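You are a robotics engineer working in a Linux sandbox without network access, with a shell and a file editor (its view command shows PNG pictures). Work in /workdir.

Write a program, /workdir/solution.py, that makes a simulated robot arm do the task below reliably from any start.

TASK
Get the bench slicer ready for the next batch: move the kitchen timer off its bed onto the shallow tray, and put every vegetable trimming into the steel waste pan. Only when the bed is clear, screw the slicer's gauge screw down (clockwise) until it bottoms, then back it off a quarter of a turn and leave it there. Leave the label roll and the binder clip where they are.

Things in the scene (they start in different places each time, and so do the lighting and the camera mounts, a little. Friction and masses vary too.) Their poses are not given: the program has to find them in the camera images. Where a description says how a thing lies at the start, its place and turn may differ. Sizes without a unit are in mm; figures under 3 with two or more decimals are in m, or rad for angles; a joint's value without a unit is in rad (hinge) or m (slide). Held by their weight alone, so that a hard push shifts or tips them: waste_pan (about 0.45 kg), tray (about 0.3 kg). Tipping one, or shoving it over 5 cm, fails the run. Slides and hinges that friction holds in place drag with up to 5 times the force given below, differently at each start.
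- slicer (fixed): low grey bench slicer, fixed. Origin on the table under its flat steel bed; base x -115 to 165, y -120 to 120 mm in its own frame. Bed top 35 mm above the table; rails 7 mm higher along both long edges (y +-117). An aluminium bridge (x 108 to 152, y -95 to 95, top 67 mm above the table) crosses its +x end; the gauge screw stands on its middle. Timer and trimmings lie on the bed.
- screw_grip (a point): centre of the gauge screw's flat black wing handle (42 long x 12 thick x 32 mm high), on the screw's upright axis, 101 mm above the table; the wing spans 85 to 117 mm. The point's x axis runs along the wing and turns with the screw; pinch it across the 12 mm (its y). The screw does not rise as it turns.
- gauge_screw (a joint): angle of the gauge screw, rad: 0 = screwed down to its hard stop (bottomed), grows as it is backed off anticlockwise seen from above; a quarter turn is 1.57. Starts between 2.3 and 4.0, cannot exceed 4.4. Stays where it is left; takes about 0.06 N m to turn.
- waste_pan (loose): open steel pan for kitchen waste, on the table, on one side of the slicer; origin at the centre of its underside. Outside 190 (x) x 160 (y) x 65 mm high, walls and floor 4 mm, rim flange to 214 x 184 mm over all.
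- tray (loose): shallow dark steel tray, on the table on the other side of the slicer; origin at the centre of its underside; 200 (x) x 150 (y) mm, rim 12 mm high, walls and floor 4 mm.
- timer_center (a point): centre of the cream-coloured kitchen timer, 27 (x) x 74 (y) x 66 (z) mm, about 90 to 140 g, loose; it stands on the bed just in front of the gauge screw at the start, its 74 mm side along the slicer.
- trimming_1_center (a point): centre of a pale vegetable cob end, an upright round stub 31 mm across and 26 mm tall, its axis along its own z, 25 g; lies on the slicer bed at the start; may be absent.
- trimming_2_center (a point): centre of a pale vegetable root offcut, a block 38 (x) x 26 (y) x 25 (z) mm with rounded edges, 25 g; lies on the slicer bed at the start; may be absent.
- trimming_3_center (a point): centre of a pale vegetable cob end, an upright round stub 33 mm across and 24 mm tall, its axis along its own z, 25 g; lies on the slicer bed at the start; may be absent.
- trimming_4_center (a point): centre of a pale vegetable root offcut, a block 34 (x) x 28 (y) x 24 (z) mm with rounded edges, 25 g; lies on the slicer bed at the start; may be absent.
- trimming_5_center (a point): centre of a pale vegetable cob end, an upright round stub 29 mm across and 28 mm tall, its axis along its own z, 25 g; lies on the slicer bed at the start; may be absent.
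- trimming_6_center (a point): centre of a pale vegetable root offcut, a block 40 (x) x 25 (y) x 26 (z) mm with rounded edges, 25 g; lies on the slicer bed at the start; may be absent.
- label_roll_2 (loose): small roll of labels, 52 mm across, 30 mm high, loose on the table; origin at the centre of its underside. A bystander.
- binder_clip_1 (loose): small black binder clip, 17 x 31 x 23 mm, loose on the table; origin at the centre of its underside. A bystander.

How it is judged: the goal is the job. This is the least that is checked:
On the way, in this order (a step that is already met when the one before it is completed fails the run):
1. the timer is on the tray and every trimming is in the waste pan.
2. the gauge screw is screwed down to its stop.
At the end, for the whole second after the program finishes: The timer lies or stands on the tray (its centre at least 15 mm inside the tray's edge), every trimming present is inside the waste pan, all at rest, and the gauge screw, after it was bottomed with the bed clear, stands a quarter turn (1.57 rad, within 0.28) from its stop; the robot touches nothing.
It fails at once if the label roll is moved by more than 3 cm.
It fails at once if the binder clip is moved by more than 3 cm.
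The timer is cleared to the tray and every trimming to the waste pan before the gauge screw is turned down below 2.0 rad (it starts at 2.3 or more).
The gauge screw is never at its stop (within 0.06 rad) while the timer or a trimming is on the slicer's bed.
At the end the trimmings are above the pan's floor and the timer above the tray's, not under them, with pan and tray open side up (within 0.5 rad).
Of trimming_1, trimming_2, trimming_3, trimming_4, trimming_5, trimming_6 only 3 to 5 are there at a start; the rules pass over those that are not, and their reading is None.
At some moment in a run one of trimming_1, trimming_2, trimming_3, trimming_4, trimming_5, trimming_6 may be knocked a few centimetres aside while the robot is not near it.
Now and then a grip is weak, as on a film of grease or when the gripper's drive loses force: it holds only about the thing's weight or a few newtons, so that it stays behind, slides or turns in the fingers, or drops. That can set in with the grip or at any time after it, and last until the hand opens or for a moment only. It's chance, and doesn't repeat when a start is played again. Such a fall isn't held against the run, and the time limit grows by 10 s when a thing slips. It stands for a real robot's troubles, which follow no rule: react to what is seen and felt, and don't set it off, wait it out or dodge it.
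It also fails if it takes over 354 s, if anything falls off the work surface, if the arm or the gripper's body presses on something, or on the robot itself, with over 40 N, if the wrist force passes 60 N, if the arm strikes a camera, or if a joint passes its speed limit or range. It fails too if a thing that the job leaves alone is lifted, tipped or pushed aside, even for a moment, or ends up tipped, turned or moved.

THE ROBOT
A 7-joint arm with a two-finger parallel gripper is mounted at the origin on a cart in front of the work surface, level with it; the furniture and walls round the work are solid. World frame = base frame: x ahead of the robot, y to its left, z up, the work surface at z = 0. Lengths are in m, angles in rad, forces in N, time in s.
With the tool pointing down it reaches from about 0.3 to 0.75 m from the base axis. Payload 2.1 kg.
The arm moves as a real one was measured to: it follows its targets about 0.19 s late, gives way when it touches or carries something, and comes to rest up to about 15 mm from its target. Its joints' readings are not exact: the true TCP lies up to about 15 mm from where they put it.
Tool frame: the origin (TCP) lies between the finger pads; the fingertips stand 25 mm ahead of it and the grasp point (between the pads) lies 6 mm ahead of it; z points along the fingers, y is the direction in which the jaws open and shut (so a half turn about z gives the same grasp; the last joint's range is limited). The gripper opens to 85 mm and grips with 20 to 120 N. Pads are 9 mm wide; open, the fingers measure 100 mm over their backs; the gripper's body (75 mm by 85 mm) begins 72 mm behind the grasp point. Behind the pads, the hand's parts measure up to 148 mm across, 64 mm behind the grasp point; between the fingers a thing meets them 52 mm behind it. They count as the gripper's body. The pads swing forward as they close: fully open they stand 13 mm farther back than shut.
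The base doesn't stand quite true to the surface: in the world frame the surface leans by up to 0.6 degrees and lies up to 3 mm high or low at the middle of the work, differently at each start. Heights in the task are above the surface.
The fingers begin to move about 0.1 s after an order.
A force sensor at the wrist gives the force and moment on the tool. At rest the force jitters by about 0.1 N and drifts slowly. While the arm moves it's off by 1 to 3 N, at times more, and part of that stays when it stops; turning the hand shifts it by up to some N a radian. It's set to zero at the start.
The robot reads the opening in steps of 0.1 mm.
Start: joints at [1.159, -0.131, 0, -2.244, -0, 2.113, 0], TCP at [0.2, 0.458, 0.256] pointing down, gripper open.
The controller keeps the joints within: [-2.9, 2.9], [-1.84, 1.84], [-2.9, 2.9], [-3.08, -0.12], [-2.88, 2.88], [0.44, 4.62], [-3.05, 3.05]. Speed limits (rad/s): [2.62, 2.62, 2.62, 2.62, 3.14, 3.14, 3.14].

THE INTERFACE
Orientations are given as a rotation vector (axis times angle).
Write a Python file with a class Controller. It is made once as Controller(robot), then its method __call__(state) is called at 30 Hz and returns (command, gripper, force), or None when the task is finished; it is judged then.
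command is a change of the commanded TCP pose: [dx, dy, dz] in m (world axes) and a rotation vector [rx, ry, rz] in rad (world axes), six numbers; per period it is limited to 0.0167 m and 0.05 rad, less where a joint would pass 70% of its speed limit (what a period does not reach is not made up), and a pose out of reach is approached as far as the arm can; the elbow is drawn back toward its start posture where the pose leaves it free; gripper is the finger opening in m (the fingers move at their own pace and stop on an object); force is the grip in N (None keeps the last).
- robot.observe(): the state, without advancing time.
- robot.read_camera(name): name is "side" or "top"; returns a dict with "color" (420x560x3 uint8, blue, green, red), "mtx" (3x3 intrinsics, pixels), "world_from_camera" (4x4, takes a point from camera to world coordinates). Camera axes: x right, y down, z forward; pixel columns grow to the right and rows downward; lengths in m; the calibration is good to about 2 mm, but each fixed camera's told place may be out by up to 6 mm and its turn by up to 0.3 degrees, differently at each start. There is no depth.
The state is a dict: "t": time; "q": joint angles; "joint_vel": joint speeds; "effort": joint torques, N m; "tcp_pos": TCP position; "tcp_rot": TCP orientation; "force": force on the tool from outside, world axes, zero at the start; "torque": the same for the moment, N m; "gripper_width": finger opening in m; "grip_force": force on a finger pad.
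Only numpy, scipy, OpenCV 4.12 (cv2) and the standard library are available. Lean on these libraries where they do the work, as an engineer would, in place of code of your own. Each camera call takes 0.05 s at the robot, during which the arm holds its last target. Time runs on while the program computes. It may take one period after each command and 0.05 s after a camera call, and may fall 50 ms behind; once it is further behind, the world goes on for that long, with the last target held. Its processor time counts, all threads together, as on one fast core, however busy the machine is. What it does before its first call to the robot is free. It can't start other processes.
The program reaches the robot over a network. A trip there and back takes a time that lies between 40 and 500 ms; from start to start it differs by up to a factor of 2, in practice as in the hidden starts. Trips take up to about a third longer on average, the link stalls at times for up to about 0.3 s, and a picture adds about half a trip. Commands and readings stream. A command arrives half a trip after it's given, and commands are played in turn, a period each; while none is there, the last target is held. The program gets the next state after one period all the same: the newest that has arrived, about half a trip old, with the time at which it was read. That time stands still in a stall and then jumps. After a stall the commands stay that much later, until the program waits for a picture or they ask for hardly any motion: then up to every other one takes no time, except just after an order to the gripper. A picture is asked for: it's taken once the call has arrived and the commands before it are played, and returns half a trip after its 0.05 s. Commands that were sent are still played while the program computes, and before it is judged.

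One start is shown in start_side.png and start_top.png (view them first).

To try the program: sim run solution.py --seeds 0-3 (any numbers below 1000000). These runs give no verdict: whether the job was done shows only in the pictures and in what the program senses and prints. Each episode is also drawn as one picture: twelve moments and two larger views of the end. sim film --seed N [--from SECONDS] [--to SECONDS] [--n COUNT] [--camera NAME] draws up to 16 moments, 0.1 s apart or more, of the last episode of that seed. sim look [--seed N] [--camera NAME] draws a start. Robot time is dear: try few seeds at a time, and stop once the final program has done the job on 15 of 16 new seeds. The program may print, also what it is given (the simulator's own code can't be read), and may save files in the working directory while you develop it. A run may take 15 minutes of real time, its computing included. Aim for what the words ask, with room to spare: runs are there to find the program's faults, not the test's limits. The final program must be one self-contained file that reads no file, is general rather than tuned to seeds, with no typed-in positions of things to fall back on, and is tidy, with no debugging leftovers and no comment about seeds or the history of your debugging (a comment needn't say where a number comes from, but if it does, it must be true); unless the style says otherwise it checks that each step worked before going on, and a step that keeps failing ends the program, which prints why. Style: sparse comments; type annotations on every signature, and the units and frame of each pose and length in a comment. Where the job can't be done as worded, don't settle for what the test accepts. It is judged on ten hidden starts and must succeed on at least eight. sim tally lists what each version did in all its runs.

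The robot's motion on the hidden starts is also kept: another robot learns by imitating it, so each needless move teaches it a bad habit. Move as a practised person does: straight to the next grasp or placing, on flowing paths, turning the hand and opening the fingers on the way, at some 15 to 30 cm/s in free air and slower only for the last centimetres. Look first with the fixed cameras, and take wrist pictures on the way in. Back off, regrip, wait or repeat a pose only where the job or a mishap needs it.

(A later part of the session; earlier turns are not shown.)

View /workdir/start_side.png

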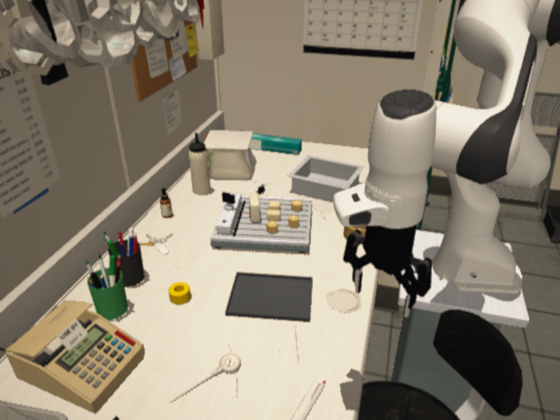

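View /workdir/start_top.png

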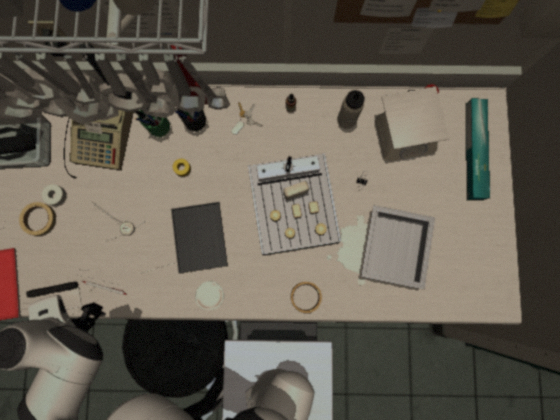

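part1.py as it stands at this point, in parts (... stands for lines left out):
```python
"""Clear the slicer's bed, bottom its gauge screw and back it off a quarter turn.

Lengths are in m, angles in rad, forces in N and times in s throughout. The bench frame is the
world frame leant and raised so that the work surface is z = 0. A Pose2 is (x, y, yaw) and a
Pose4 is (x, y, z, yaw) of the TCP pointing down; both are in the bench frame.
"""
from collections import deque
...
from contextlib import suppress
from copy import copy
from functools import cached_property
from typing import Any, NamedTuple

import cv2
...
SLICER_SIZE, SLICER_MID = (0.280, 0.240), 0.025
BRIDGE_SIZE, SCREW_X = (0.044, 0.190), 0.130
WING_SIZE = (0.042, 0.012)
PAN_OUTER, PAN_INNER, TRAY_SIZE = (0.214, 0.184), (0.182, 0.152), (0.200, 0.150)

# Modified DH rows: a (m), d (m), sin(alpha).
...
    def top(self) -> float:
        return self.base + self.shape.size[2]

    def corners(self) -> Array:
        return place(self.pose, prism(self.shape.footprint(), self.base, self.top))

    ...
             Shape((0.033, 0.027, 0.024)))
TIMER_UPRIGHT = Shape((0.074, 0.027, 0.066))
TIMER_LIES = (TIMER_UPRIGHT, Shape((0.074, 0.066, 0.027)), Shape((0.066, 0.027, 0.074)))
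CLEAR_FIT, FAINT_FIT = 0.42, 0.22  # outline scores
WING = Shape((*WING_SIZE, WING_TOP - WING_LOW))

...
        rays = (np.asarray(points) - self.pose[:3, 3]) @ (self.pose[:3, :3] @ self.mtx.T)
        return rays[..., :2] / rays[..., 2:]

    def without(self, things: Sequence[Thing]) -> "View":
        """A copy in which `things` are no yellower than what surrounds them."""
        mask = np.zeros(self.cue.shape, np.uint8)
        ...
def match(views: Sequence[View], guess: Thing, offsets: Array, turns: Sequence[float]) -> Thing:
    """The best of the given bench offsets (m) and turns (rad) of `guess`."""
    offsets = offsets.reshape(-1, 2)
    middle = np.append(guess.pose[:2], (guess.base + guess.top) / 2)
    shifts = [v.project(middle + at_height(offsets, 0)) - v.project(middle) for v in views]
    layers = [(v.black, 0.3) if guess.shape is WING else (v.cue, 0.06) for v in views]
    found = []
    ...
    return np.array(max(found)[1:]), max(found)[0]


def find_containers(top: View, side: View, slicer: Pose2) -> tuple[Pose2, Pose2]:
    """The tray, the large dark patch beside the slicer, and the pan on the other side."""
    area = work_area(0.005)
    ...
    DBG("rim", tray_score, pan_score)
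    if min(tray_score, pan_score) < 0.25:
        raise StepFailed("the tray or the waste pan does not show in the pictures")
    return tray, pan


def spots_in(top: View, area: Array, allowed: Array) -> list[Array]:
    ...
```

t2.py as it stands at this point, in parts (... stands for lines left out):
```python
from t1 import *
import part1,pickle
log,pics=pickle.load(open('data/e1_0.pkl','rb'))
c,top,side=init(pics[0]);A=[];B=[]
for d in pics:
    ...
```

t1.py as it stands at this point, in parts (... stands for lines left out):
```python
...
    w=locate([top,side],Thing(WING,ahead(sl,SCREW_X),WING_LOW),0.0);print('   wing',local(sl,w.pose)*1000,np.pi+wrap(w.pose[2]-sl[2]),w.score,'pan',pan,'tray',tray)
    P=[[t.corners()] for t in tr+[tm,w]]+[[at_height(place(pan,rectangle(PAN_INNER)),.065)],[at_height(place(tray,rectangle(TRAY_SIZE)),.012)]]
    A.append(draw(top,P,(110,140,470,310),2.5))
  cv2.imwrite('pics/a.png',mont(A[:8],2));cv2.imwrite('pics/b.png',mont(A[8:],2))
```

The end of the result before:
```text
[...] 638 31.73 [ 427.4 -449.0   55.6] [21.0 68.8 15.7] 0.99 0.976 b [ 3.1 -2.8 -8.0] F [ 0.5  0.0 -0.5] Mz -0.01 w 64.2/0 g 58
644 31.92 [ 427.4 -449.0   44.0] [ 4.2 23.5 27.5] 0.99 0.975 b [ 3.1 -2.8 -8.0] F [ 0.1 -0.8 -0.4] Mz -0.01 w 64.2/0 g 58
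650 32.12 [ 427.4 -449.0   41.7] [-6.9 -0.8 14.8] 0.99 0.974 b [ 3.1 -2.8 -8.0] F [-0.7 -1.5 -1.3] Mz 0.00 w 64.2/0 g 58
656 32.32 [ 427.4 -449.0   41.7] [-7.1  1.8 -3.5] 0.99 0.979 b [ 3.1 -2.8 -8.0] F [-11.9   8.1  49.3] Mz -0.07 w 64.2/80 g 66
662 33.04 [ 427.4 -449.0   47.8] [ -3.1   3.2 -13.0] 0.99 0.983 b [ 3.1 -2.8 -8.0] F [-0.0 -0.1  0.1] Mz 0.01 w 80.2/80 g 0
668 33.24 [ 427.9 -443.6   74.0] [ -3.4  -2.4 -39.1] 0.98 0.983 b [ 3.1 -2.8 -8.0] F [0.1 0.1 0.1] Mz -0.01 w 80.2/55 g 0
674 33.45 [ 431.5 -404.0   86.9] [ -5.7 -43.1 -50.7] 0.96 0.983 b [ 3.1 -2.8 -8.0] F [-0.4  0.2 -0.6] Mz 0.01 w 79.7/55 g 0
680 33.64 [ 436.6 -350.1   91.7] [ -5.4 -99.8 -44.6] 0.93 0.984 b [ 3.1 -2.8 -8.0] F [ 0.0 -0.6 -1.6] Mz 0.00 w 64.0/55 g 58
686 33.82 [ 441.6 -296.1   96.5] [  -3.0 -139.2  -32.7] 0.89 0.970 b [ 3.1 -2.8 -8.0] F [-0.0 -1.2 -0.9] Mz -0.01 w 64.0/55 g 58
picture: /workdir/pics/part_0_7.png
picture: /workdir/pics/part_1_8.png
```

View /workdir/pics/part_0_7.png

```bash
cd /workdir; python3 vr.py 7:a; python3 tr.py 7 735 775 3;  python3 tr.py 7 1143 1175 3; python3 tr.py 8 650 664 1
```

View /workdir/pics/a.png

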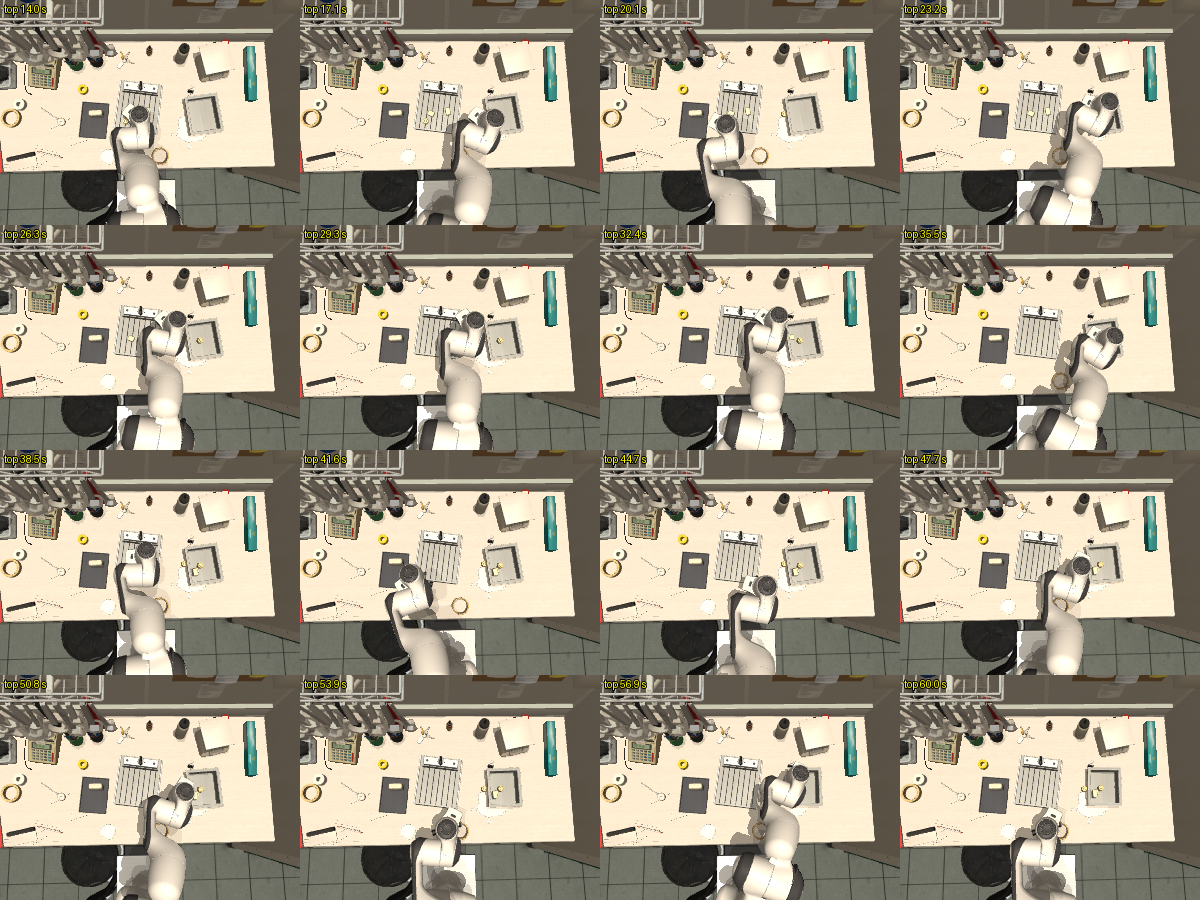

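```text
735 29.39 [ 531.0 -251.3  122.4] [ -4.1 108.6  12.7] 1.58 1.413 b [ 4.8 -0.7  0.4] F [ 0.7 -0.2  0.8] Mz -0.01 w 25.7/0 g 41
738 29.49 [ 531.5 -262.7  103.4] [-4.1 93.8 32.6] 1.60 1.451 b [ 4.8 -0.7  0.4] F [0.5 0.5 0.8] Mz -0.00 w 25.7/0 g 41
741 29.59 [ 531.6 -267.4   84.3] [-3.7 72.5 52.1] 1.61 1.489 b [ 4.8 -0.7  0.4] F [-0.4 -0.6 -0.0] Mz 0.01 w 25.7/0 g 41
744 29.69 [ 531.7 -268.4   71.4] [-3.1 48.4 64.2] 1.61 1.525 b [ 4.8 -0.7  0.4] F [ 0.4 -0.3  0.4] Mz -0.00 w 25.7/0 g 41
747 29.79 [ 531.7 -268.4   63.5] [-2.8 26.6 67.3] 1.61 1.555 b [ 4.8 -0.7  0.4] F [-0.1 -0.8  0.6] Mz 0.00 w 25.7/0 g 41
750 29.88 [ 531.7 -268.4   58.0] [-4.9 12.6 62.0] 1.61 1.575 b [ 4.8 -0.7  0.4] F [ 0.3 -1.4 -0.1] Mz -0.00 w 25.7/0 g 41
753 29.99 [ 531.7 -268.4   80.8] [-5.1  2.1 22.2] 1.61 1.589 b [ 4.8 -0.7  0.4] F [ 0.4 -1.5  2.4] Mz 0.02 w 25.7/42 g 41
756 30.09 [ 531.7 -268.4   80.8] [-4.4 -1.4  7.8] 1.61 1.596 b [ 4.8 -0.7  0.4] F [-0.2 -0.2 -0.2] Mz 0.01 w 25.7/42 g 41
759 31.16 [ 531.7 -268.4   81.6] [ 6.5 -2.5 -5.2] 1.61 1.605 b [ 4.8 -0.7  0.4] F [-0.2  0.2 -0.2] Mz 0.00 w 41.6/42 g 0
762 31.27 [ 531.7 -268.4   86.7] [  6.5  -2.5 -10.3] 1.61 1.605 b [ 4.8 -0.7  0.4] F [-0.1  0.1 -0.1] Mz 0.01 w 41.6/42 g 0
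765 31.37 [ 531.7 -268.1   98.6] [  6.5  -2.9 -22.2] 1.61 1.604 b [ 4.8 -0.7  0.4] F [-0.2 -0.0 -0.2] Mz -0.01 w 41.6/68 g 0
768 31.47 [ 531.6 -263.0  111.9] [  6.6  -7.9 -35.6] 1.61 1.605 b [ 4.8 -0.7  0.4] F [ 0.0  0.0 -0.1] Mz -0.00 w 41.6/68 g 0
771 31.57 [ 531.5 -247.5  119.4] [  6.6 -23.1 -42.8] 1.62 1.604 b [ 4.8 -0.7  0.4] F [-0.1  0.0 -0.6] Mz -0.01 w 41.6/68 g 0
774 31.67 [ 531.3 -223.1  121.1] [  6.6 -47.1 -41.4] 1.63 1.604 b [ 4.8 -0.7  0.4] F [-0.5 -0.1 -0.8] Mz 0.02 w 50.1/68 g 0
1143 46.07 [ 516.5 -221.0   47.5] [-7.6  5.0 58.3] 0.28 0.358 b [ 4.1 -2.2  0.4] F [ 1.2 -1.0  0.8] Mz -0.02 w 61.0/61 g 0
1146 46.17 [ 516.5 -221.0   45.4] [-4.4  2.1 45.0] 0.28 0.326 b [ 4.1 -2.2  0.4] F [-3.5  1.6 17.8] Mz -0.05 w 61.0/61 g 12
1149 46.27 [ 516.5 -221.0   71.2] [ 0.2 -0.0 19.3] 0.28 0.311 b [ 4.1 -2.2  0.4] F [-0.7 -0.0  7.4] Mz -0.05 w 61.0/61 g 3
1152 46.36 [ 516.5 -221.0   76.3] [ 1.2 -0.5 13.6] 0.28 0.305 b [ 4.1 -2.2  0.4] F [-3.6  2.3 16.1] Mz -0.08 w 61.0/61 g 8
1155 46.47 [ 516.3 -220.8   88.3] [ 2.7 -1.3  1.1] 0.28 0.302 b [ 4.1 -2.2  0.4] F [-4.4  2.7 20.9] Mz -0.10 w 61.0/50 g 11
1158 46.55 [ 513.1 -217.6  104.5] [  6.9  -5.0 -15.3] 0.28 0.301 b [ 4.1 -2.2  0.4] F [-4.9  2.9 23.0] Mz -0.13 w 61.0/50 g 12
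1161 46.67 [ 503.2 -207.4  118.8] [ 18.1 -15.8 -29.7] 0.28 0.300 b [ 4.1 -2.2  0.4] F [-4.9  2.9 23.5] Mz -0.11 w 61.0/50 g 12
1164 46.77 [ 486.8 -190.7  128.6] [ 35.1 -32.8 -38.7] 0.28 0.299 b [ 4.1 -2.2  0.4] F [-2.3  1.7 12.0] Mz -0.08 w 61.0/50 g 6
1167 46.87 [ 468.3 -171.8  135.2] [ 53.8 -51.8 -45.2] 0.28 0.299 b [ 4.1 -2.2  0.4] F [-2.9  1.9 11.3] Mz -0.07 w 61.0/50 g 6
1170 46.97 [ 449.6 -152.7  141.3] [ 73.8 -72.6 -49.4] 0.28 0.297 b [ 4.1 -2.2  0.4] F [-0.1 -2.8  3.7] Mz -0.02 w 53.9/50 g 2
1173 47.07 [ 430.9 -133.6  147.4] [ 91.3 -93.0 -53.6] 0.28 0.293 b [ 4.1 -2.2  0.4] F [ 0.1 -0.5 -0.6] Mz -0.00 w 50.0/50 g 0
650 32.12 [ 427.4 -449.0   41.7] [-6.9 -0.8 14.8] 0.99 0.974 b [ 3.1 -2.8 -8.0] F [-0.7 -1.5 -1.3] Mz 0.00 w 64.2/0 g 58
651 32.17 [ 427.4 -449.0   41.7] [-7.8 -1.1 10.3] 0.99 0.974 b [ 3.1 -2.8 -8.0] F [-0.7 -1.0 -1.4] Mz 0.00 w 64.2/0 g 58
652 32.19 [ 427.4 -449.0   41.7] [-8.0 -0.9  7.7] 0.99 0.974 b [ 3.1 -2.8 -8.0] F [-0.3 -0.5 -0.9] Mz 0.01 w 64.2/0 g 58
653 32.23 [ 427.4 -449.0   41.7] [-8.1 -0.2  4.3] 0.99 0.975 b [ 3.1 -2.8 -8.0] F [-0.2 -0.7 -0.8] Mz 0.00 w 64.2/80 g 58
654 32.24 [ 427.4 -449.0   41.7] [-8.0  0.2  2.7] 0.99 0.976 b [ 3.1 -2.8 -8.0] F [ 0.5 -0.7 -1.1] Mz -0.01 w 64.2/80 g 58
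655 32.29 [ 427.4 -449.0   41.7] [-7.5  1.4 -1.7] 0.99 0.978 b [ 3.1 -2.8 -8.0] F [ 0.2 -0.7 -1.3] Mz -0.00 w 64.2/80 g 58
656 32.32 [ 427.4 -449.0   41.7] [-7.1  1.8 -3.5] 0.99 0.979 b [ 3.1 -2.8 -8.0] F [-11.9   8.1  49.3] Mz -0.07 w 64.2/80 g 66
657 32.35 [ 427.4 -449.0   41.8] [-3.1  3.0 -6.0] 0.99 0.983 b [ 3.1 -2.8 -8.0] F [ 0.5 -0.3  0.1] Mz 0.01 w 64.2/80 g 58
658 32.89 [ 427.4 -449.0   42.0] [-3.1  3.3 -7.1] 0.99 0.983 b [ 3.1 -2.8 -8.0] F [-0.1 -0.1 -0.0] Mz -0.00 w 80.2/80 g 0
659 32.94 [ 427.4 -449.0   42.5] [-3.1  3.3 -7.8] 0.99 0.983 b [ 3.1 -2.8 -8.0] F [ 0.0 -0.2 -0.1] Mz -0.01 w 80.2/80 g 0
660 32.98 [ 427.4 -449.0   43.5] [-3.1  3.3 -8.8] 0.99 0.983 b [ 3.1 -2.8 -8.0] F [-0.0 -0.0  0.1] Mz -0.01 w 80.2/80 g 0
661 33.01 [ 427.4 -449.0   45.3] [ -3.1   3.2 -10.5] 0.99 0.983 b [ 3.1 -2.8 -8.0] F [-0.3 -0.0  0.0] Mz 0.00 w 80.2/80 g 0
662 33.04 [ 427.4 -449.0   47.8] [ -3.1   3.2 -13.0] 0.99 0.983 b [ 3.1 -2.8 -8.0] F [-0.0 -0.1  0.1] Mz 0.01 w 80.2/80 g 0
663 33.07 [ 427.4 -449.0   51.2] [ -3.1   3.1 -16.4] 0.99 0.983 b [ 3.1 -2.8 -8.0] F [-0.3  0.0  0.1] Mz -0.01 w 80.2/80 g 0
```

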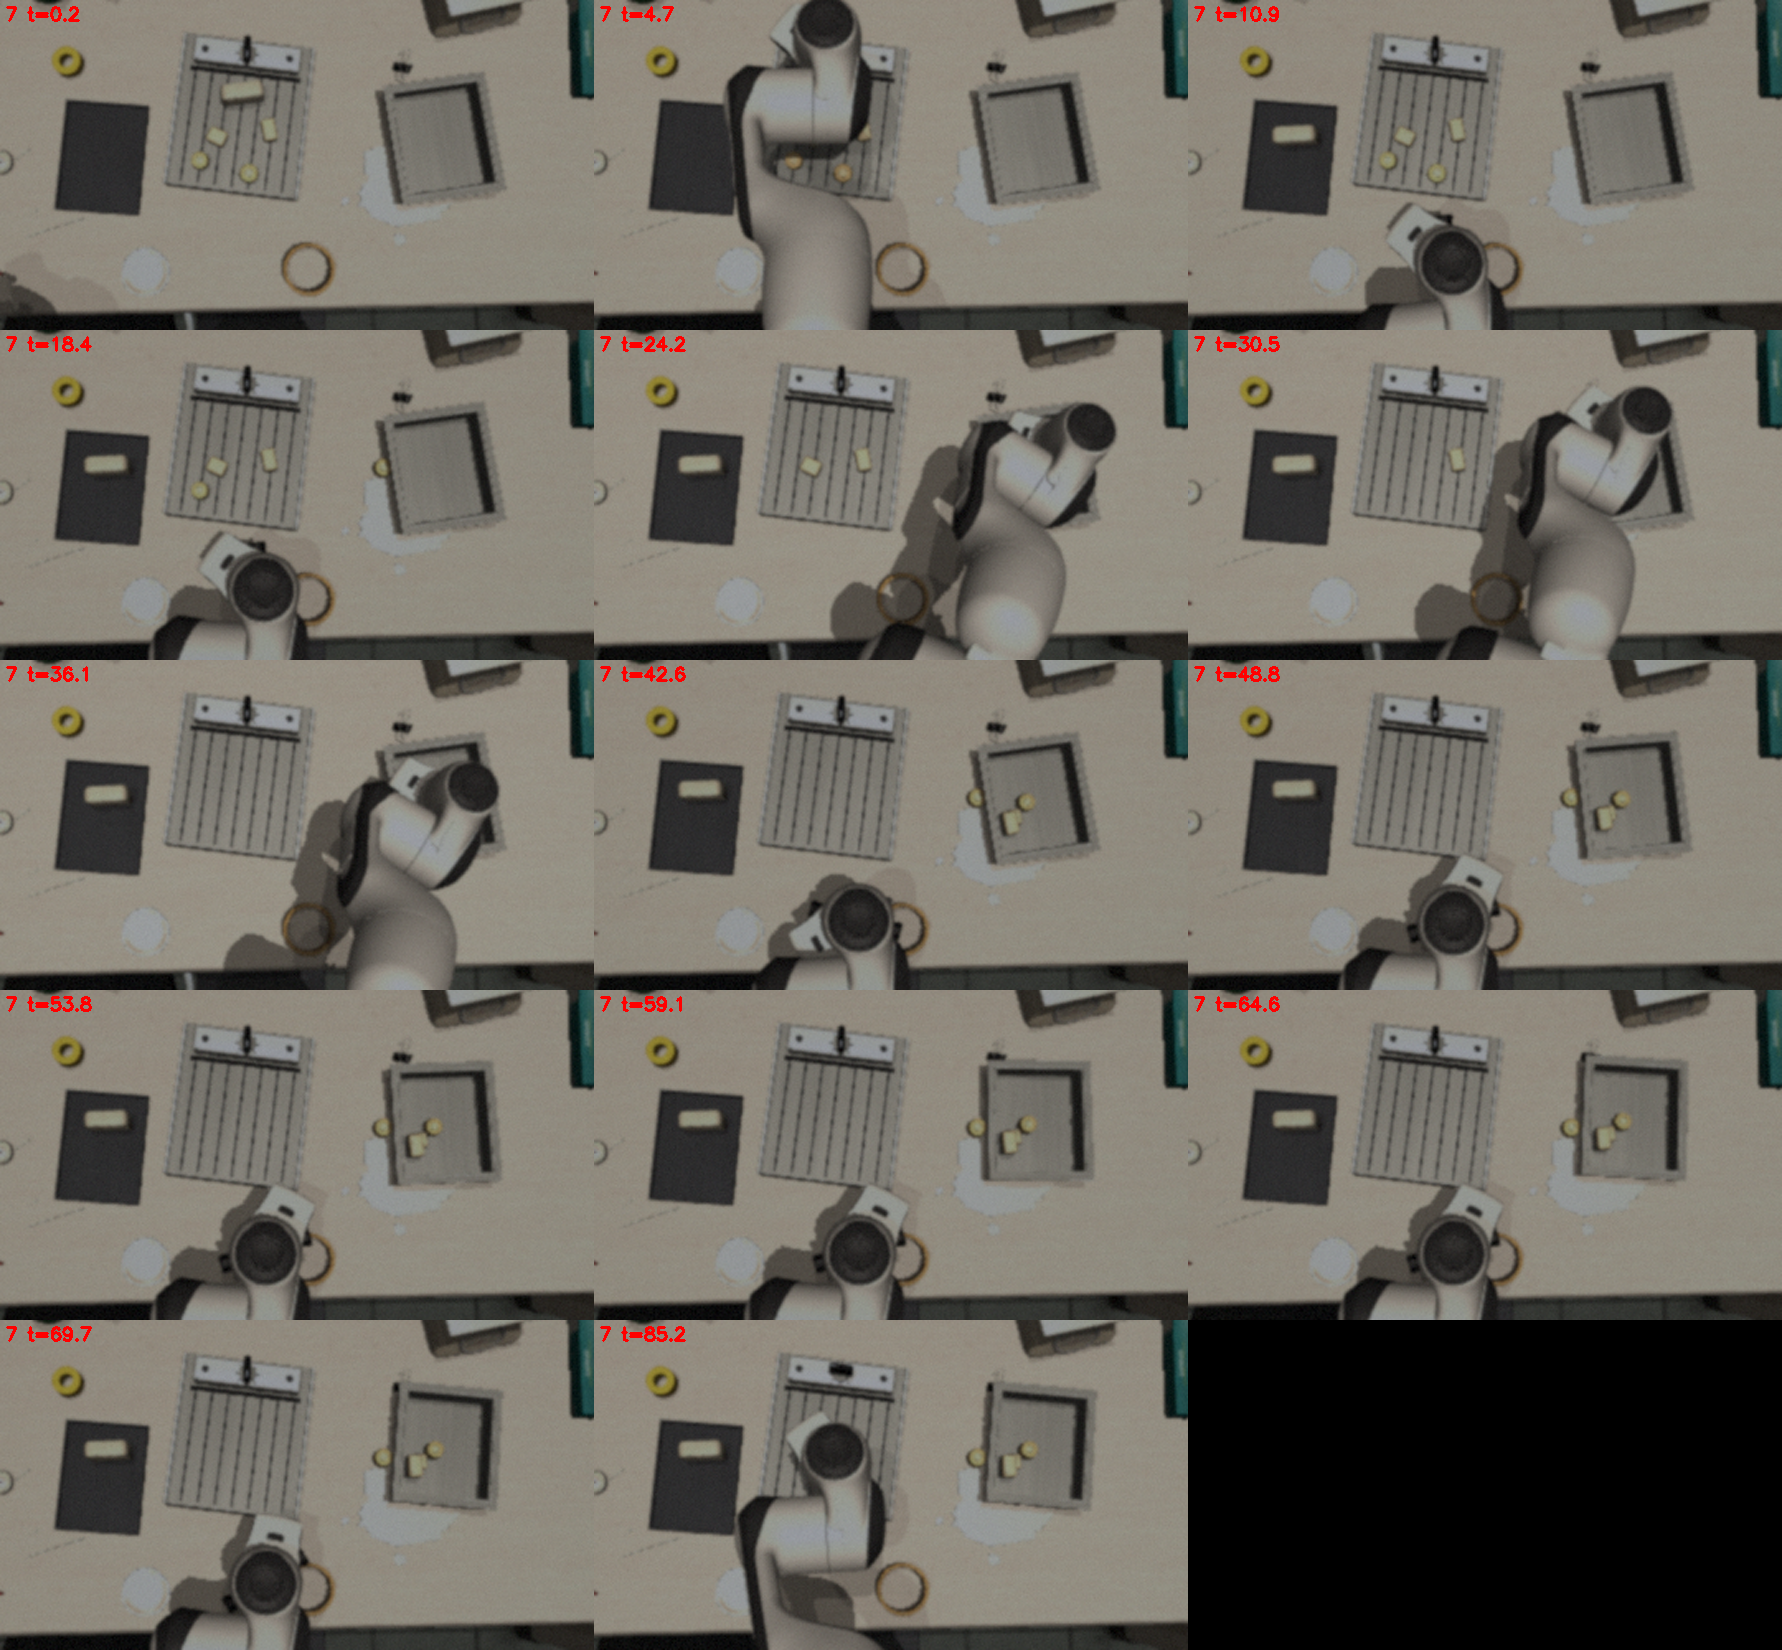

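```bash
cd /workdir; python3 - <<'E'
from ed import Ed
e=Ed('part1.py')
e.rep('''A Pose2 is (x, y, yaw) and a
Pose4 is (x, y, z, yaw) of the TCP pointing down; both are in the bench frame.''','''A Pose2 is a thing's (x, y, yaw).
A HandPose is the TCP's (x, y, z, yaw, lean), where lean tips the downward-pointing hand about
the direction of its jaws. Both are in the bench frame.''')
e.rep("Pose4","HandPose")
e.rep("def find_containers",'''def pan_edges(view: View, pan: Pose2) -> tuple[Array, Array]:
    """Pixels along the visible ends of the pan's dark walls, and normals pointing off the walls."""
    eye = view.pose[:3, 3]
    pixels, normals = [], []
    for size, z, facing, off_wall in ((PAN_INNER, PAN_RIM_Z, -1, 1), (PAN_INNER, FLOOR_Z, -1, -1),
                                      (PAN_BODY, 0.0, 1, 1)):
        rim = rectangle(size, 0.008)
        outward = np.isclose(np.abs(rim), np.array(size) / 2) * np.sign(rim)
        points = at_height(place(pan, rim), z)
        at_rim = points + (eye - points) * (PAN_RIM_Z - z) / (eye[2] - z)
        seen = ((facing * np.sum((local(pan, eye) - rim) * outward, 1) > 0.08)
                & (np.count_nonzero(outward, 1) == 1)
                & (inset(pan, PAN_INNER, at_rim) > -1e-6 if facing < 0
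                   else inset(pan, PAN_OUTER, at_rim) < -0.004))
        here, beside, along = (view.project(at_height(place(pan, rim + 0.001 * step), z))[seen]
                               for step in (0, off_wall * outward, outward[:, ::-1]))
        normal = (along - here)[:, ::-1] * [1, -1]
        normal *= np.sum(normal * (beside - here), 1, keepdims=True)
        pixels.append(here)
        normals.append(normal / np.linalg.norm(normal, axis=1, keepdims=True))
    return np.vstack(pixels), np.vstack(normals)


def refine_pan(views: Sequence[View], pan: Pose2) -> Pose2:
    for reach, step, turn in ((0.027, 0.003, 0.04), (0.003, 0.001, 0.012)):
        offsets, found = grid(reach, step).reshape(-1, 2), []
        middle = at_height(pan[:2], PAN_RIM_Z / 2)
        for pose in pan + np.outer(np.arange(-2, 3), [0, 0, turn]):
            scores = sum(contrast(v.dark, pan_edges(v, pose),
                                  v.project(middle + at_height(offsets, 0)) - v.project(middle), 0.2)
                         for v in views)
            found.append((scores.max(), *(pose + [*offsets[scores.argmax()], 0])))
        pan = np.array(max(found)[1:])
    DBG("pan", max(found)[0], pan)
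    return pan


def find_containers''')
e.rep("    return tray, pan\n","    return tray, refine_pan([top, side], pan)\n")
e.rep("PAN_OUTER, PAN_INNER, TRAY_SIZE = (0.214, 0.184), (0.182, 0.152), (0.200, 0.150)","PAN_OUTER, PAN_BODY, PAN_INNER = (0.214, 0.184), (0.190, 0.160), (0.182, 0.152)\nTRAY_SIZE = (0.200, 0.150)")
e.rep('''    def without(self''','''    def behind_arm(self, point: Array, q: Array) -> bool:
        """Whether the arm, at joint angles q, may hide a small thing at a bench point (m)."""
        frames = link_frames(q)
        shoulder, elbow, wrist = (frames[k][:3, 3] for k in (1, 3, 4))
        crook, bulge = transform(frames[4], [[0, 0, -0.3], [0, 0.085, 0]])
        cap, palm = transform(frames[6], [[0, 0, CAP_Z + 0.04], [0, 0, -0.05]])
        limbs = ((shoulder, elbow), (elbow, crook), (crook, wrist), (crook, bulge), (cap, palm))
        centres = np.vstack([np.linspace(a, b, 8) for a, b in limbs])
        ray = self.pose[:3, 3] - point
        miss = np.linalg.norm(np.cross(centres - point, ray), axis=1) / np.linalg.norm(ray)
        return bool(miss.min() < 0.075)

    def without(self''')
e.rep('''    def corners(self)''','''    @property
    def middle(self) -> Array:
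        return at_height(self.pose[:2], (self.base + self.top) / 2)

    def corners(self)''')
e.rep("    middle = np.append(guess.pose[:2], (guess.base + guess.top) / 2)\n","    middle = guess.middle\n")

e=Ed('part2.py')
e.rep("Pose4","HandPose")
e.between("def raised(","# ---------------------------------------------------------------- the job","")
e.rep("def yaw_range",'''def raised(pose: HandPose, rise: float) -> HandPose:
    """`pose` drawn back by `rise` (m) along the fingers."""
    yaw, lean = pose[3:]
    back = [np.sin(lean) * np.cos(yaw), np.sin(lean) * np.sin(yaw), np.cos(lean), 0, 0]
    return pose + rise * np.array(back)


def turned(pose: HandPose, angle: float) -> HandPose:
    return pose + [0, 0, 0, angle, 0]


def yaw_range''')
e.between("def hand_boxes","def clearance",'''def hand_boxes(opening: float) -> Array:
    """Rows of half x, half y and underside height, m, about the TCP."""
    half, tip = opening / 2, tip_reach(opening)
    return np.array([[0.005, half + 0.008, -tip], [0.011, half + 0.014, 0.02 - tip],
                     [0.02, half + 0.034, 0.058 - tip], [0.04, 0.074, 0.06]])


def laden_boxes(grasp: Grasp, opening: float) -> Array:
    """The hand's boxes and one round the thing it holds."""
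    half = np.abs(local(grasp.pose[[0, 1, 3]], grasp.thing.corners())).max(0)
    return np.vstack([hand_boxes(opening), [*half, grasp.thing.base - grasp.pose[2]]])


def gaps(pose: HandPose, boxes: Array, obstacles: Array) -> tuple[Array, Array]:
    """Gaps (m) beside and under each box to each obstacle point (m, bench frame)."""
    (x, y), z = local(pose[[0, 1, 3]], obstacles).T, obstacles[:, 2] - pose[2]
    c, s = np.cos(pose[4]), np.sin(pose[4])
    half_x, half_y, underside = boxes.T[..., None]
    dx, dy = np.abs(c * x - s * z) - half_x, np.abs(y) - half_y
    beside = np.hypot(np.maximum(dx, 0), np.maximum(dy, 0)) + np.minimum(np.maximum(dx, dy), 0)
    return beside, underside - (s * x + c * z)


''')
e.between("    level, upright = gaps(pose, boxes, obstacles)","def nearby",'''    beside, under = gaps(pose, boxes, obstacles)
    return float(np.maximum(beside, 2 * under).min(initial=1))


''')
e.rep("Level room (m) round","Room (m) round")
e.rep("    merit: float\n","    room: float  # least gap on either side of a finger, m\n    merit: float\n")
e.between("    grasps = []","def plan_release",'''    grasps = []
    for leans in ([0.0], [-0.55, 0.55]):
        for (yaw, width), lean, slack in product(ways, leans, (0.03, 0.022, 0.014)):
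            if not low + 0.2 < yaw < high - 0.2:
                continue
            pinch = np.array([*thing.pose[:2], thing.base + max(0.014, height - 0.025), yaw, lean])
            pose, opening = raised(pinch, tip_reach(width) - 0.007), min(width + slack, MAX_OPENING)
            room = min(clearance(pose, hand_boxes(opening), obstacles), (opening - width) / 2)
            merit = min(room, 0.01) + 0.3 * room - 0.002 * abs(yaw - hand[3]) - 0.15 * (width - breadth)
            grasps.append(Grasp(thing, pose, width, opening, room, merit - 0.004 * abs(lean)))
        if max(grasp.room for grasp in grasps) > 0.002:
            break
    return max(grasps, key=lambda grasp: grasp.merit)


''')
e.rep("nearby(obstacles, thing.pose, 0.1)","nearby(obstacles, thing.pose, 0.12)")
e.rep("grasp.thing.base, yaw])","grasp.thing.base, yaw, 0])")
e.rep('''    for pose in path:
        level, upright = gaps(pose, boxes, nearby(obstacles, pose, 0.12))
        pose[2] += np.max(0.025 - upright[level < 0.02], initial=0)
''','''    for pose, margin in zip(path, np.linspace(0.018, 0.035, len(path))):
        beside, under = gaps(pose, boxes, nearby(obstacles, pose, 0.13))
        pose[:] = raised(pose, np.max(0.025 - under[beside < margin], initial=0))
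''')
e.rep("np.zeros(4)","np.zeros(5)")
e.rep('''        yaw = np.arctan2(tool[1, 0], tool[0, 0])
        return np.append(tool[:3, 3], self.goal[3] + wrap(yaw - self.goal[3], 2 * np.pi))''','''        yaw = self.goal[3] + wrap(np.arctan2(tool[1, 0], tool[0, 0]) - self.goal[3], 2 * np.pi)
        return np.array([*tool[:3, 3], yaw, -np.arcsin(tool[2, 0])])''')
e.rep("-0.016, 0.016)","-self.MOST_BIAS, self.MOST_BIAS)")
e.rep("np.hanning(15).sum()\n","np.hanning(15).sum()\n    MOST_BIAS = np.array([0.015, 0.015, 0.005])  # m, bench axes\n")
e.rep('"xz", [np.pi, self.goal[3]]','"xyz", [np.pi, self.goal[4], self.goal[3]]')
e.rep("abs(way[3]) / turn","np.hypot(*way[3:]) / turn")
e.rep("[*tolerance, 0.06]","[*tolerance, 0.06, 0.06]")
e.rep("[1, 1, 1, 0]","[1, 1, 1, 0, 0]")
e.rep("top.project(fit.corners().mean(0)), False) < 0]","top.project(fit.middle), False) < 0]")
e.between("    def find_trimmings","    def step_back",'''    def recheck_bed(self, top: View) -> None:
        """Find the trimmings on the bed anew; keep those known to be off it or behind the arm."""
        q = self.arm.state["q"]
        kept = [t for t in self.trimmings if t.base != BED_Z or top.behind_arm(t.middle, q)]
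        fits = [t for t in self.apart_from_timer(self.fits_on_bed(top)) if not top.behind_arm(t.middle, q)]
        self.trimmings = [fit for rank, fit in enumerate(distinct(kept + fits, FAINT_FIT))
                          if fit.score >= CLEAR_FIT or rank < self.count - len(self.binned)]

    def find_missing_trimmings(self, top: View) -> None:
        """Make up the count with the best fits in the pan or anywhere else that has changed."""
        first, area = self.first_views[0], work_area(0.003)
        area = at_height(area, self.support(area))
        changes = top.changes_since(first)
        changed = sample(changes.cue, top.project(area + [0, 0, 0.015])) > 0.06
        in_pan = inset(self.pan, PAN_INNER, area) > 0
        elsewhere = changed & ~in_pan & (inset(self.slicer, (0.21, 0.21), area) < 0)
        elsewhere &= inset(self.timer.pose, self.timer.shape.size, area) < -0.008
        strays = [fit for view in (top, changes) for fit in fit_trimmings(view, area, elsewhere)
                  if inset(self.pan, PAN_INNER, fit.pose) < 0
                  and not top.behind_arm(fit.middle, self.arm.state["q"])
                  and all(np.linalg.norm(fit.middle - t.middle) > 0.021 for t in self.trimmings)
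                  and locate([first], fit, 0.0).score + 0.1 < locate([top], fit, 0.0).score]
        binned = distinct(fit_trimmings(top, area, in_pan), FAINT_FIT)
        extra = distinct(self.apart_from_timer(strays) + binned[len(self.binned):], 0.3)[:self.missing()]
        strays = [fit for fit in extra if not any(fit is thing for thing in binned)]
        self.trimmings += strays
        if len(extra) > len(strays):
            self.binned = binned[:len(self.binned) + len(extra) - len(strays)]

    def find_fallen_timer(self, views: Sequence[View], reach: float) -> bool:
        """Look for the timer, however it lies, within `reach` (m) of where it last was."""
        top, q = views[0], self.arm.state["q"]
        tiles = self.timer.pose[:2] + grid(reach, 0.06).reshape(-1, 2)
        tiles = [tile for tile in at_height(tiles, self.support(tiles))
                 if tile[0] > 0.26 and np.hypot(*tile[:2]) < 0.76 and not top.behind_arm(tile, q)]
        trimmings = distinct(self.fits_on_bed(top), CLEAR_FIT) + self.binned
        changes = [view.changes_since(first) for view, first in zip(views, self.first_views)]
        fits = [self.timer._replace(score=0.0)]
        for layers, where in ((views, tiles), (changes, [tile for tile in tiles if tile[2] < BED_Z])):
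            if where:
                fit = find_timer(layers, TIMER_LIES, np.array(where), trimmings)
                fits.append(locate(layers, fit._replace(base=float(self.support(fit.pose))), 0.009))
        DBG("fallen", fits[1:])
        if best_of(fits).score < TIMER_FIT:
            return False
        self.timer = best_of(fits)
        return True

''')
e.rep('''        yield from self.travel(np.append(vantage, np.clip(arm.aim[3], *yaw_range(vantage))), 0.05)''','''        yield from self.travel(np.array([*vantage, np.clip(arm.aim[3], *yaw_range(vantage)), 0]), 0.05)''')
e.rep('''        arm.correcting = False
        yield from arm.glide(raised(arm.aim, np.clip''','''        arm.correcting, arm.opening = False, max(arm.opening, 0.04)
        yield from arm.glide(raised(arm.aim, np.clip''')
e.between("        for vantage in VANTAGES:","    def timer_shows",'''        for vantage, reach in zip(VANTAGES, (0.12, 0.24)):
            views = yield from self.step_back_and_look(vantage)
            self.pan = refine_pan(views, self.pan)
            timer_found = ((self.timer.score > 0 and self.timer_shows(views[0]))
                           or self.find_fallen_timer(views, reach))
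            self.trimmings = []
            self.recheck_bed(views[0])
            if self.missing() > 0:
                self.find_missing_trimmings(views[0])
            DBG("stock", self.timer, len(self.binned), self.trimmings)
            if timer_found and (self.trimmings or self.missing() <= 0):
                return
        if not timer_found:
            raise StepFailed("the timer cannot be found")
        print(f"{self.missing()} trimming(s) neither on the bed nor on the bench; taken to be in the pan")
        self.count -= self.missing()

''')
e.rep("self.timer.score < 0.12","self.timer.score < TIMER_FIT")
e.between("        first, *rest = plan_arc(arm.aim, end","    def reach_over",'''        first, *rest = plan_arc(arm.aim, end, boxes, self.obstacles())

        def set_fingers_once_away() -> None:
            if np.linalg.norm((arm.goal - first)[:2]) > 0.1:
                arm.opening = opening
        yield from arm.glide(first, CLIMB)
        for waypoint in rest:
            yield from arm.glide(waypoint, TRAVEL, set_fingers_once_away)
        arm.opening = opening

''')
e.rep('''        check = arm.touch_check(7.0)
''','''        check = arm.touch_check(7.0)
        if grasp.room < 0.007 or grasp.opening - grasp.width < 0.02:
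            rise = grasp.thing.top + 0.012 + tip_reach(grasp.opening) - grasp.pose[2]
            yield from arm.glide(raised(grasp.pose, rise), APPROACH, check)
            yield from arm.settle((0.004, 0.0025, 0.01), check)
''')
e.rep("release: HandPose, tolerance: float)","release: HandPose, speed: float, tolerance: float)")
e.rep('"""Take the thing over to `release`; let go within `tolerance` (m) above it, or on touching."""','"""Arch over, come down at `speed` (m/s) and let go on touching or within `tolerance` (m)."""')
e.rep("plan_arc(raised(arm.aim, 0.03),","plan_arc(raised(arm.aim, 0.035),")
e.rep('''            yield from arm.glide(raised(release, 0.02), CLIMB, check)
            yield from arm.glide(release, APPROACH, check)''','''            yield from arm.glide(raised(release, 0.018), CLIMB, check)
            yield from arm.glide(release, speed, check)''')
e.rep('''            yield from self.carry(grasp, release, 0.006)
        finally:
            self.timer = left_at(grasp, arm.pose())
''','''            yield from self.carry(grasp, release, APPROACH / 2, 0.005)
        except Mishap:
            self.timer = left_at(grasp, arm.pose())._replace(score=0.0)
            raise
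        self.timer = left_at(grasp, arm.pose())
''')
e.rep("release, 0.012)\n","release, APPROACH, 0.012)\n        self.trimmings = [thing for thing in self.trimmings if thing is not grasp.thing]\n")
e.rep("self.find_trimmings(top)","self.recheck_bed(top)")
e.rep("tip_reach(WING_SIZE[1]), yaw])","tip_reach(WING_SIZE[1]), yaw, 0])")
e.rep("0.045, 0.0)","0.045, 0.016, 0.0)")
e=Ed('part1.py')
e.rep("CLEAR_FIT, FAINT_FIT = 0.42, 0.22  # outline scores","CLEAR_FIT, FAINT_FIT, TIMER_FIT = 0.42, 0.22, 0.12  # least outline scores")
e.rep("from typing","from itertools import product\nfrom typing")
E
cat > t4.py <<'E'
from t1 import *
import part1,pickle
builtins.DBG=lambda *a:print(*a) if a[0]=='pan' else 0
A=[];rp=part1.refine_pan;part1.refine_pan=lambda v,p:p
for s in range(16):
    c,top,side=init(load(s));tray,p0=find_containers(top,side,c.slicer);t=time.time();pan=rp([top,side],p0);print('pan  d',s,(pan-p0)*1000,time.time()-t)
    for v in(top,side):
        u=v.project([*pan[:2],.04]).astype(int)
        A.append(draw(v,[[at_height(place(pan,rectangle(z)),.065)] for z in(PAN_INNER,PAN_OUTER)],(u[0]-55,u[1]-45,u[0]+55,u[1]+45),4))
cv2.imwrite('pics/a.png',cv2.resize(mont(A,6),None,fx=.72,fy=.72,interpolation=cv2.INTER_AREA))
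log,pics=pickle.load(open('data/e1_0.pkl','rb'));c,top,side=init(pics[0]);A=[]
for i in(3,8,11,13):
    v=c.view('top',pics[i]['top']);im=pics[i]['top']['color'].copy()
    for p in at_height(work_area(.015).reshape(-1,2),.04):
        if v.behind_arm(p,pics[i]['st']['q']): cv2.circle(im,tuple(v.project(p).astype(int)),0,(0,0,255))
    A.append(im)
cv2.imwrite('pics/b.png',mont(A,2))
E
python3 t4.py | grep pan
```

View /workdir/pics/a.png

View /workdir/pics/b.png

```text
pan 1.2422163 [ 0.504  0.286 -0.204]
pan  d 0 [ -2.  -2. -24.] 0.025203466415405273
pan 1.2058816 [ 0.44  -0.352 -0.032]
pan  d 1 [-1.  1. 28.] 0.024283170700073242
pan 1.0716915 [ 0.368 -0.4   -0.18 ]
pan  d 2 [ 0. -1.  0.] 0.02381443977355957
pan 1.228586 [ 0.38  -0.45  -0.164]
pan  d 3 [ -3. -15.  16.] 0.02431797981262207
pan 1.3469787 [ 0.39  -0.364 -0.12 ]
pan  d 4 [ -3. -14.   0.] 0.023604393005371094
pan 1.4799783 [ 0.496  0.307 -0.18 ]
pan  d 5 [2. 0. 0.] 0.024007558822631836
pan 1.2987885 [ 0.43   0.342 -0.072]
pan  d 6 [ -2.   1. -12.] 0.02414560317993164
pan 1.4526063 [ 0.507 -0.319  0.132]
pan  d 7 [  3. -11.  12.] 0.024492740631103516
pan 1.312989 [ 0.384  0.301 -0.048]
pan  d 8 [ 0.  1. 12.] 0.024170637130737305
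pan 1.3569415 [ 0.477 -0.315 -0.168]
pan  d 9 [ 14. -16.  12.] 0.025322437286376953
pan 1.0914983 [ 0.44  -0.355  0.144]
pan  d 10 [  0. -12.  24.] 0.023639202117919922
pan 1.0351114 [0.398 0.285 0.168]
pan  d 11 [ -1.  -3. -12.] 0.023898839950561523
pan 1.4689411 [ 0.539 -0.289 -0.152]
pan  d 12 [ 13. -15.  28.] 0.02413463592529297
pan 1.2376816 [0.424 0.273 0.024]
pan  d 13 [ 0.  1. 24.] 0.02303910255432129
pan 1.220428 [0.566 0.27  0.092]
pan  d 14 [  1.   1. -28.] 0.025035619735717773
pan 1.2949164 [ 0.393  0.303 -0.06 ]
pan  d 15 [-1.  1.  0.] 0.023863554000854492
```

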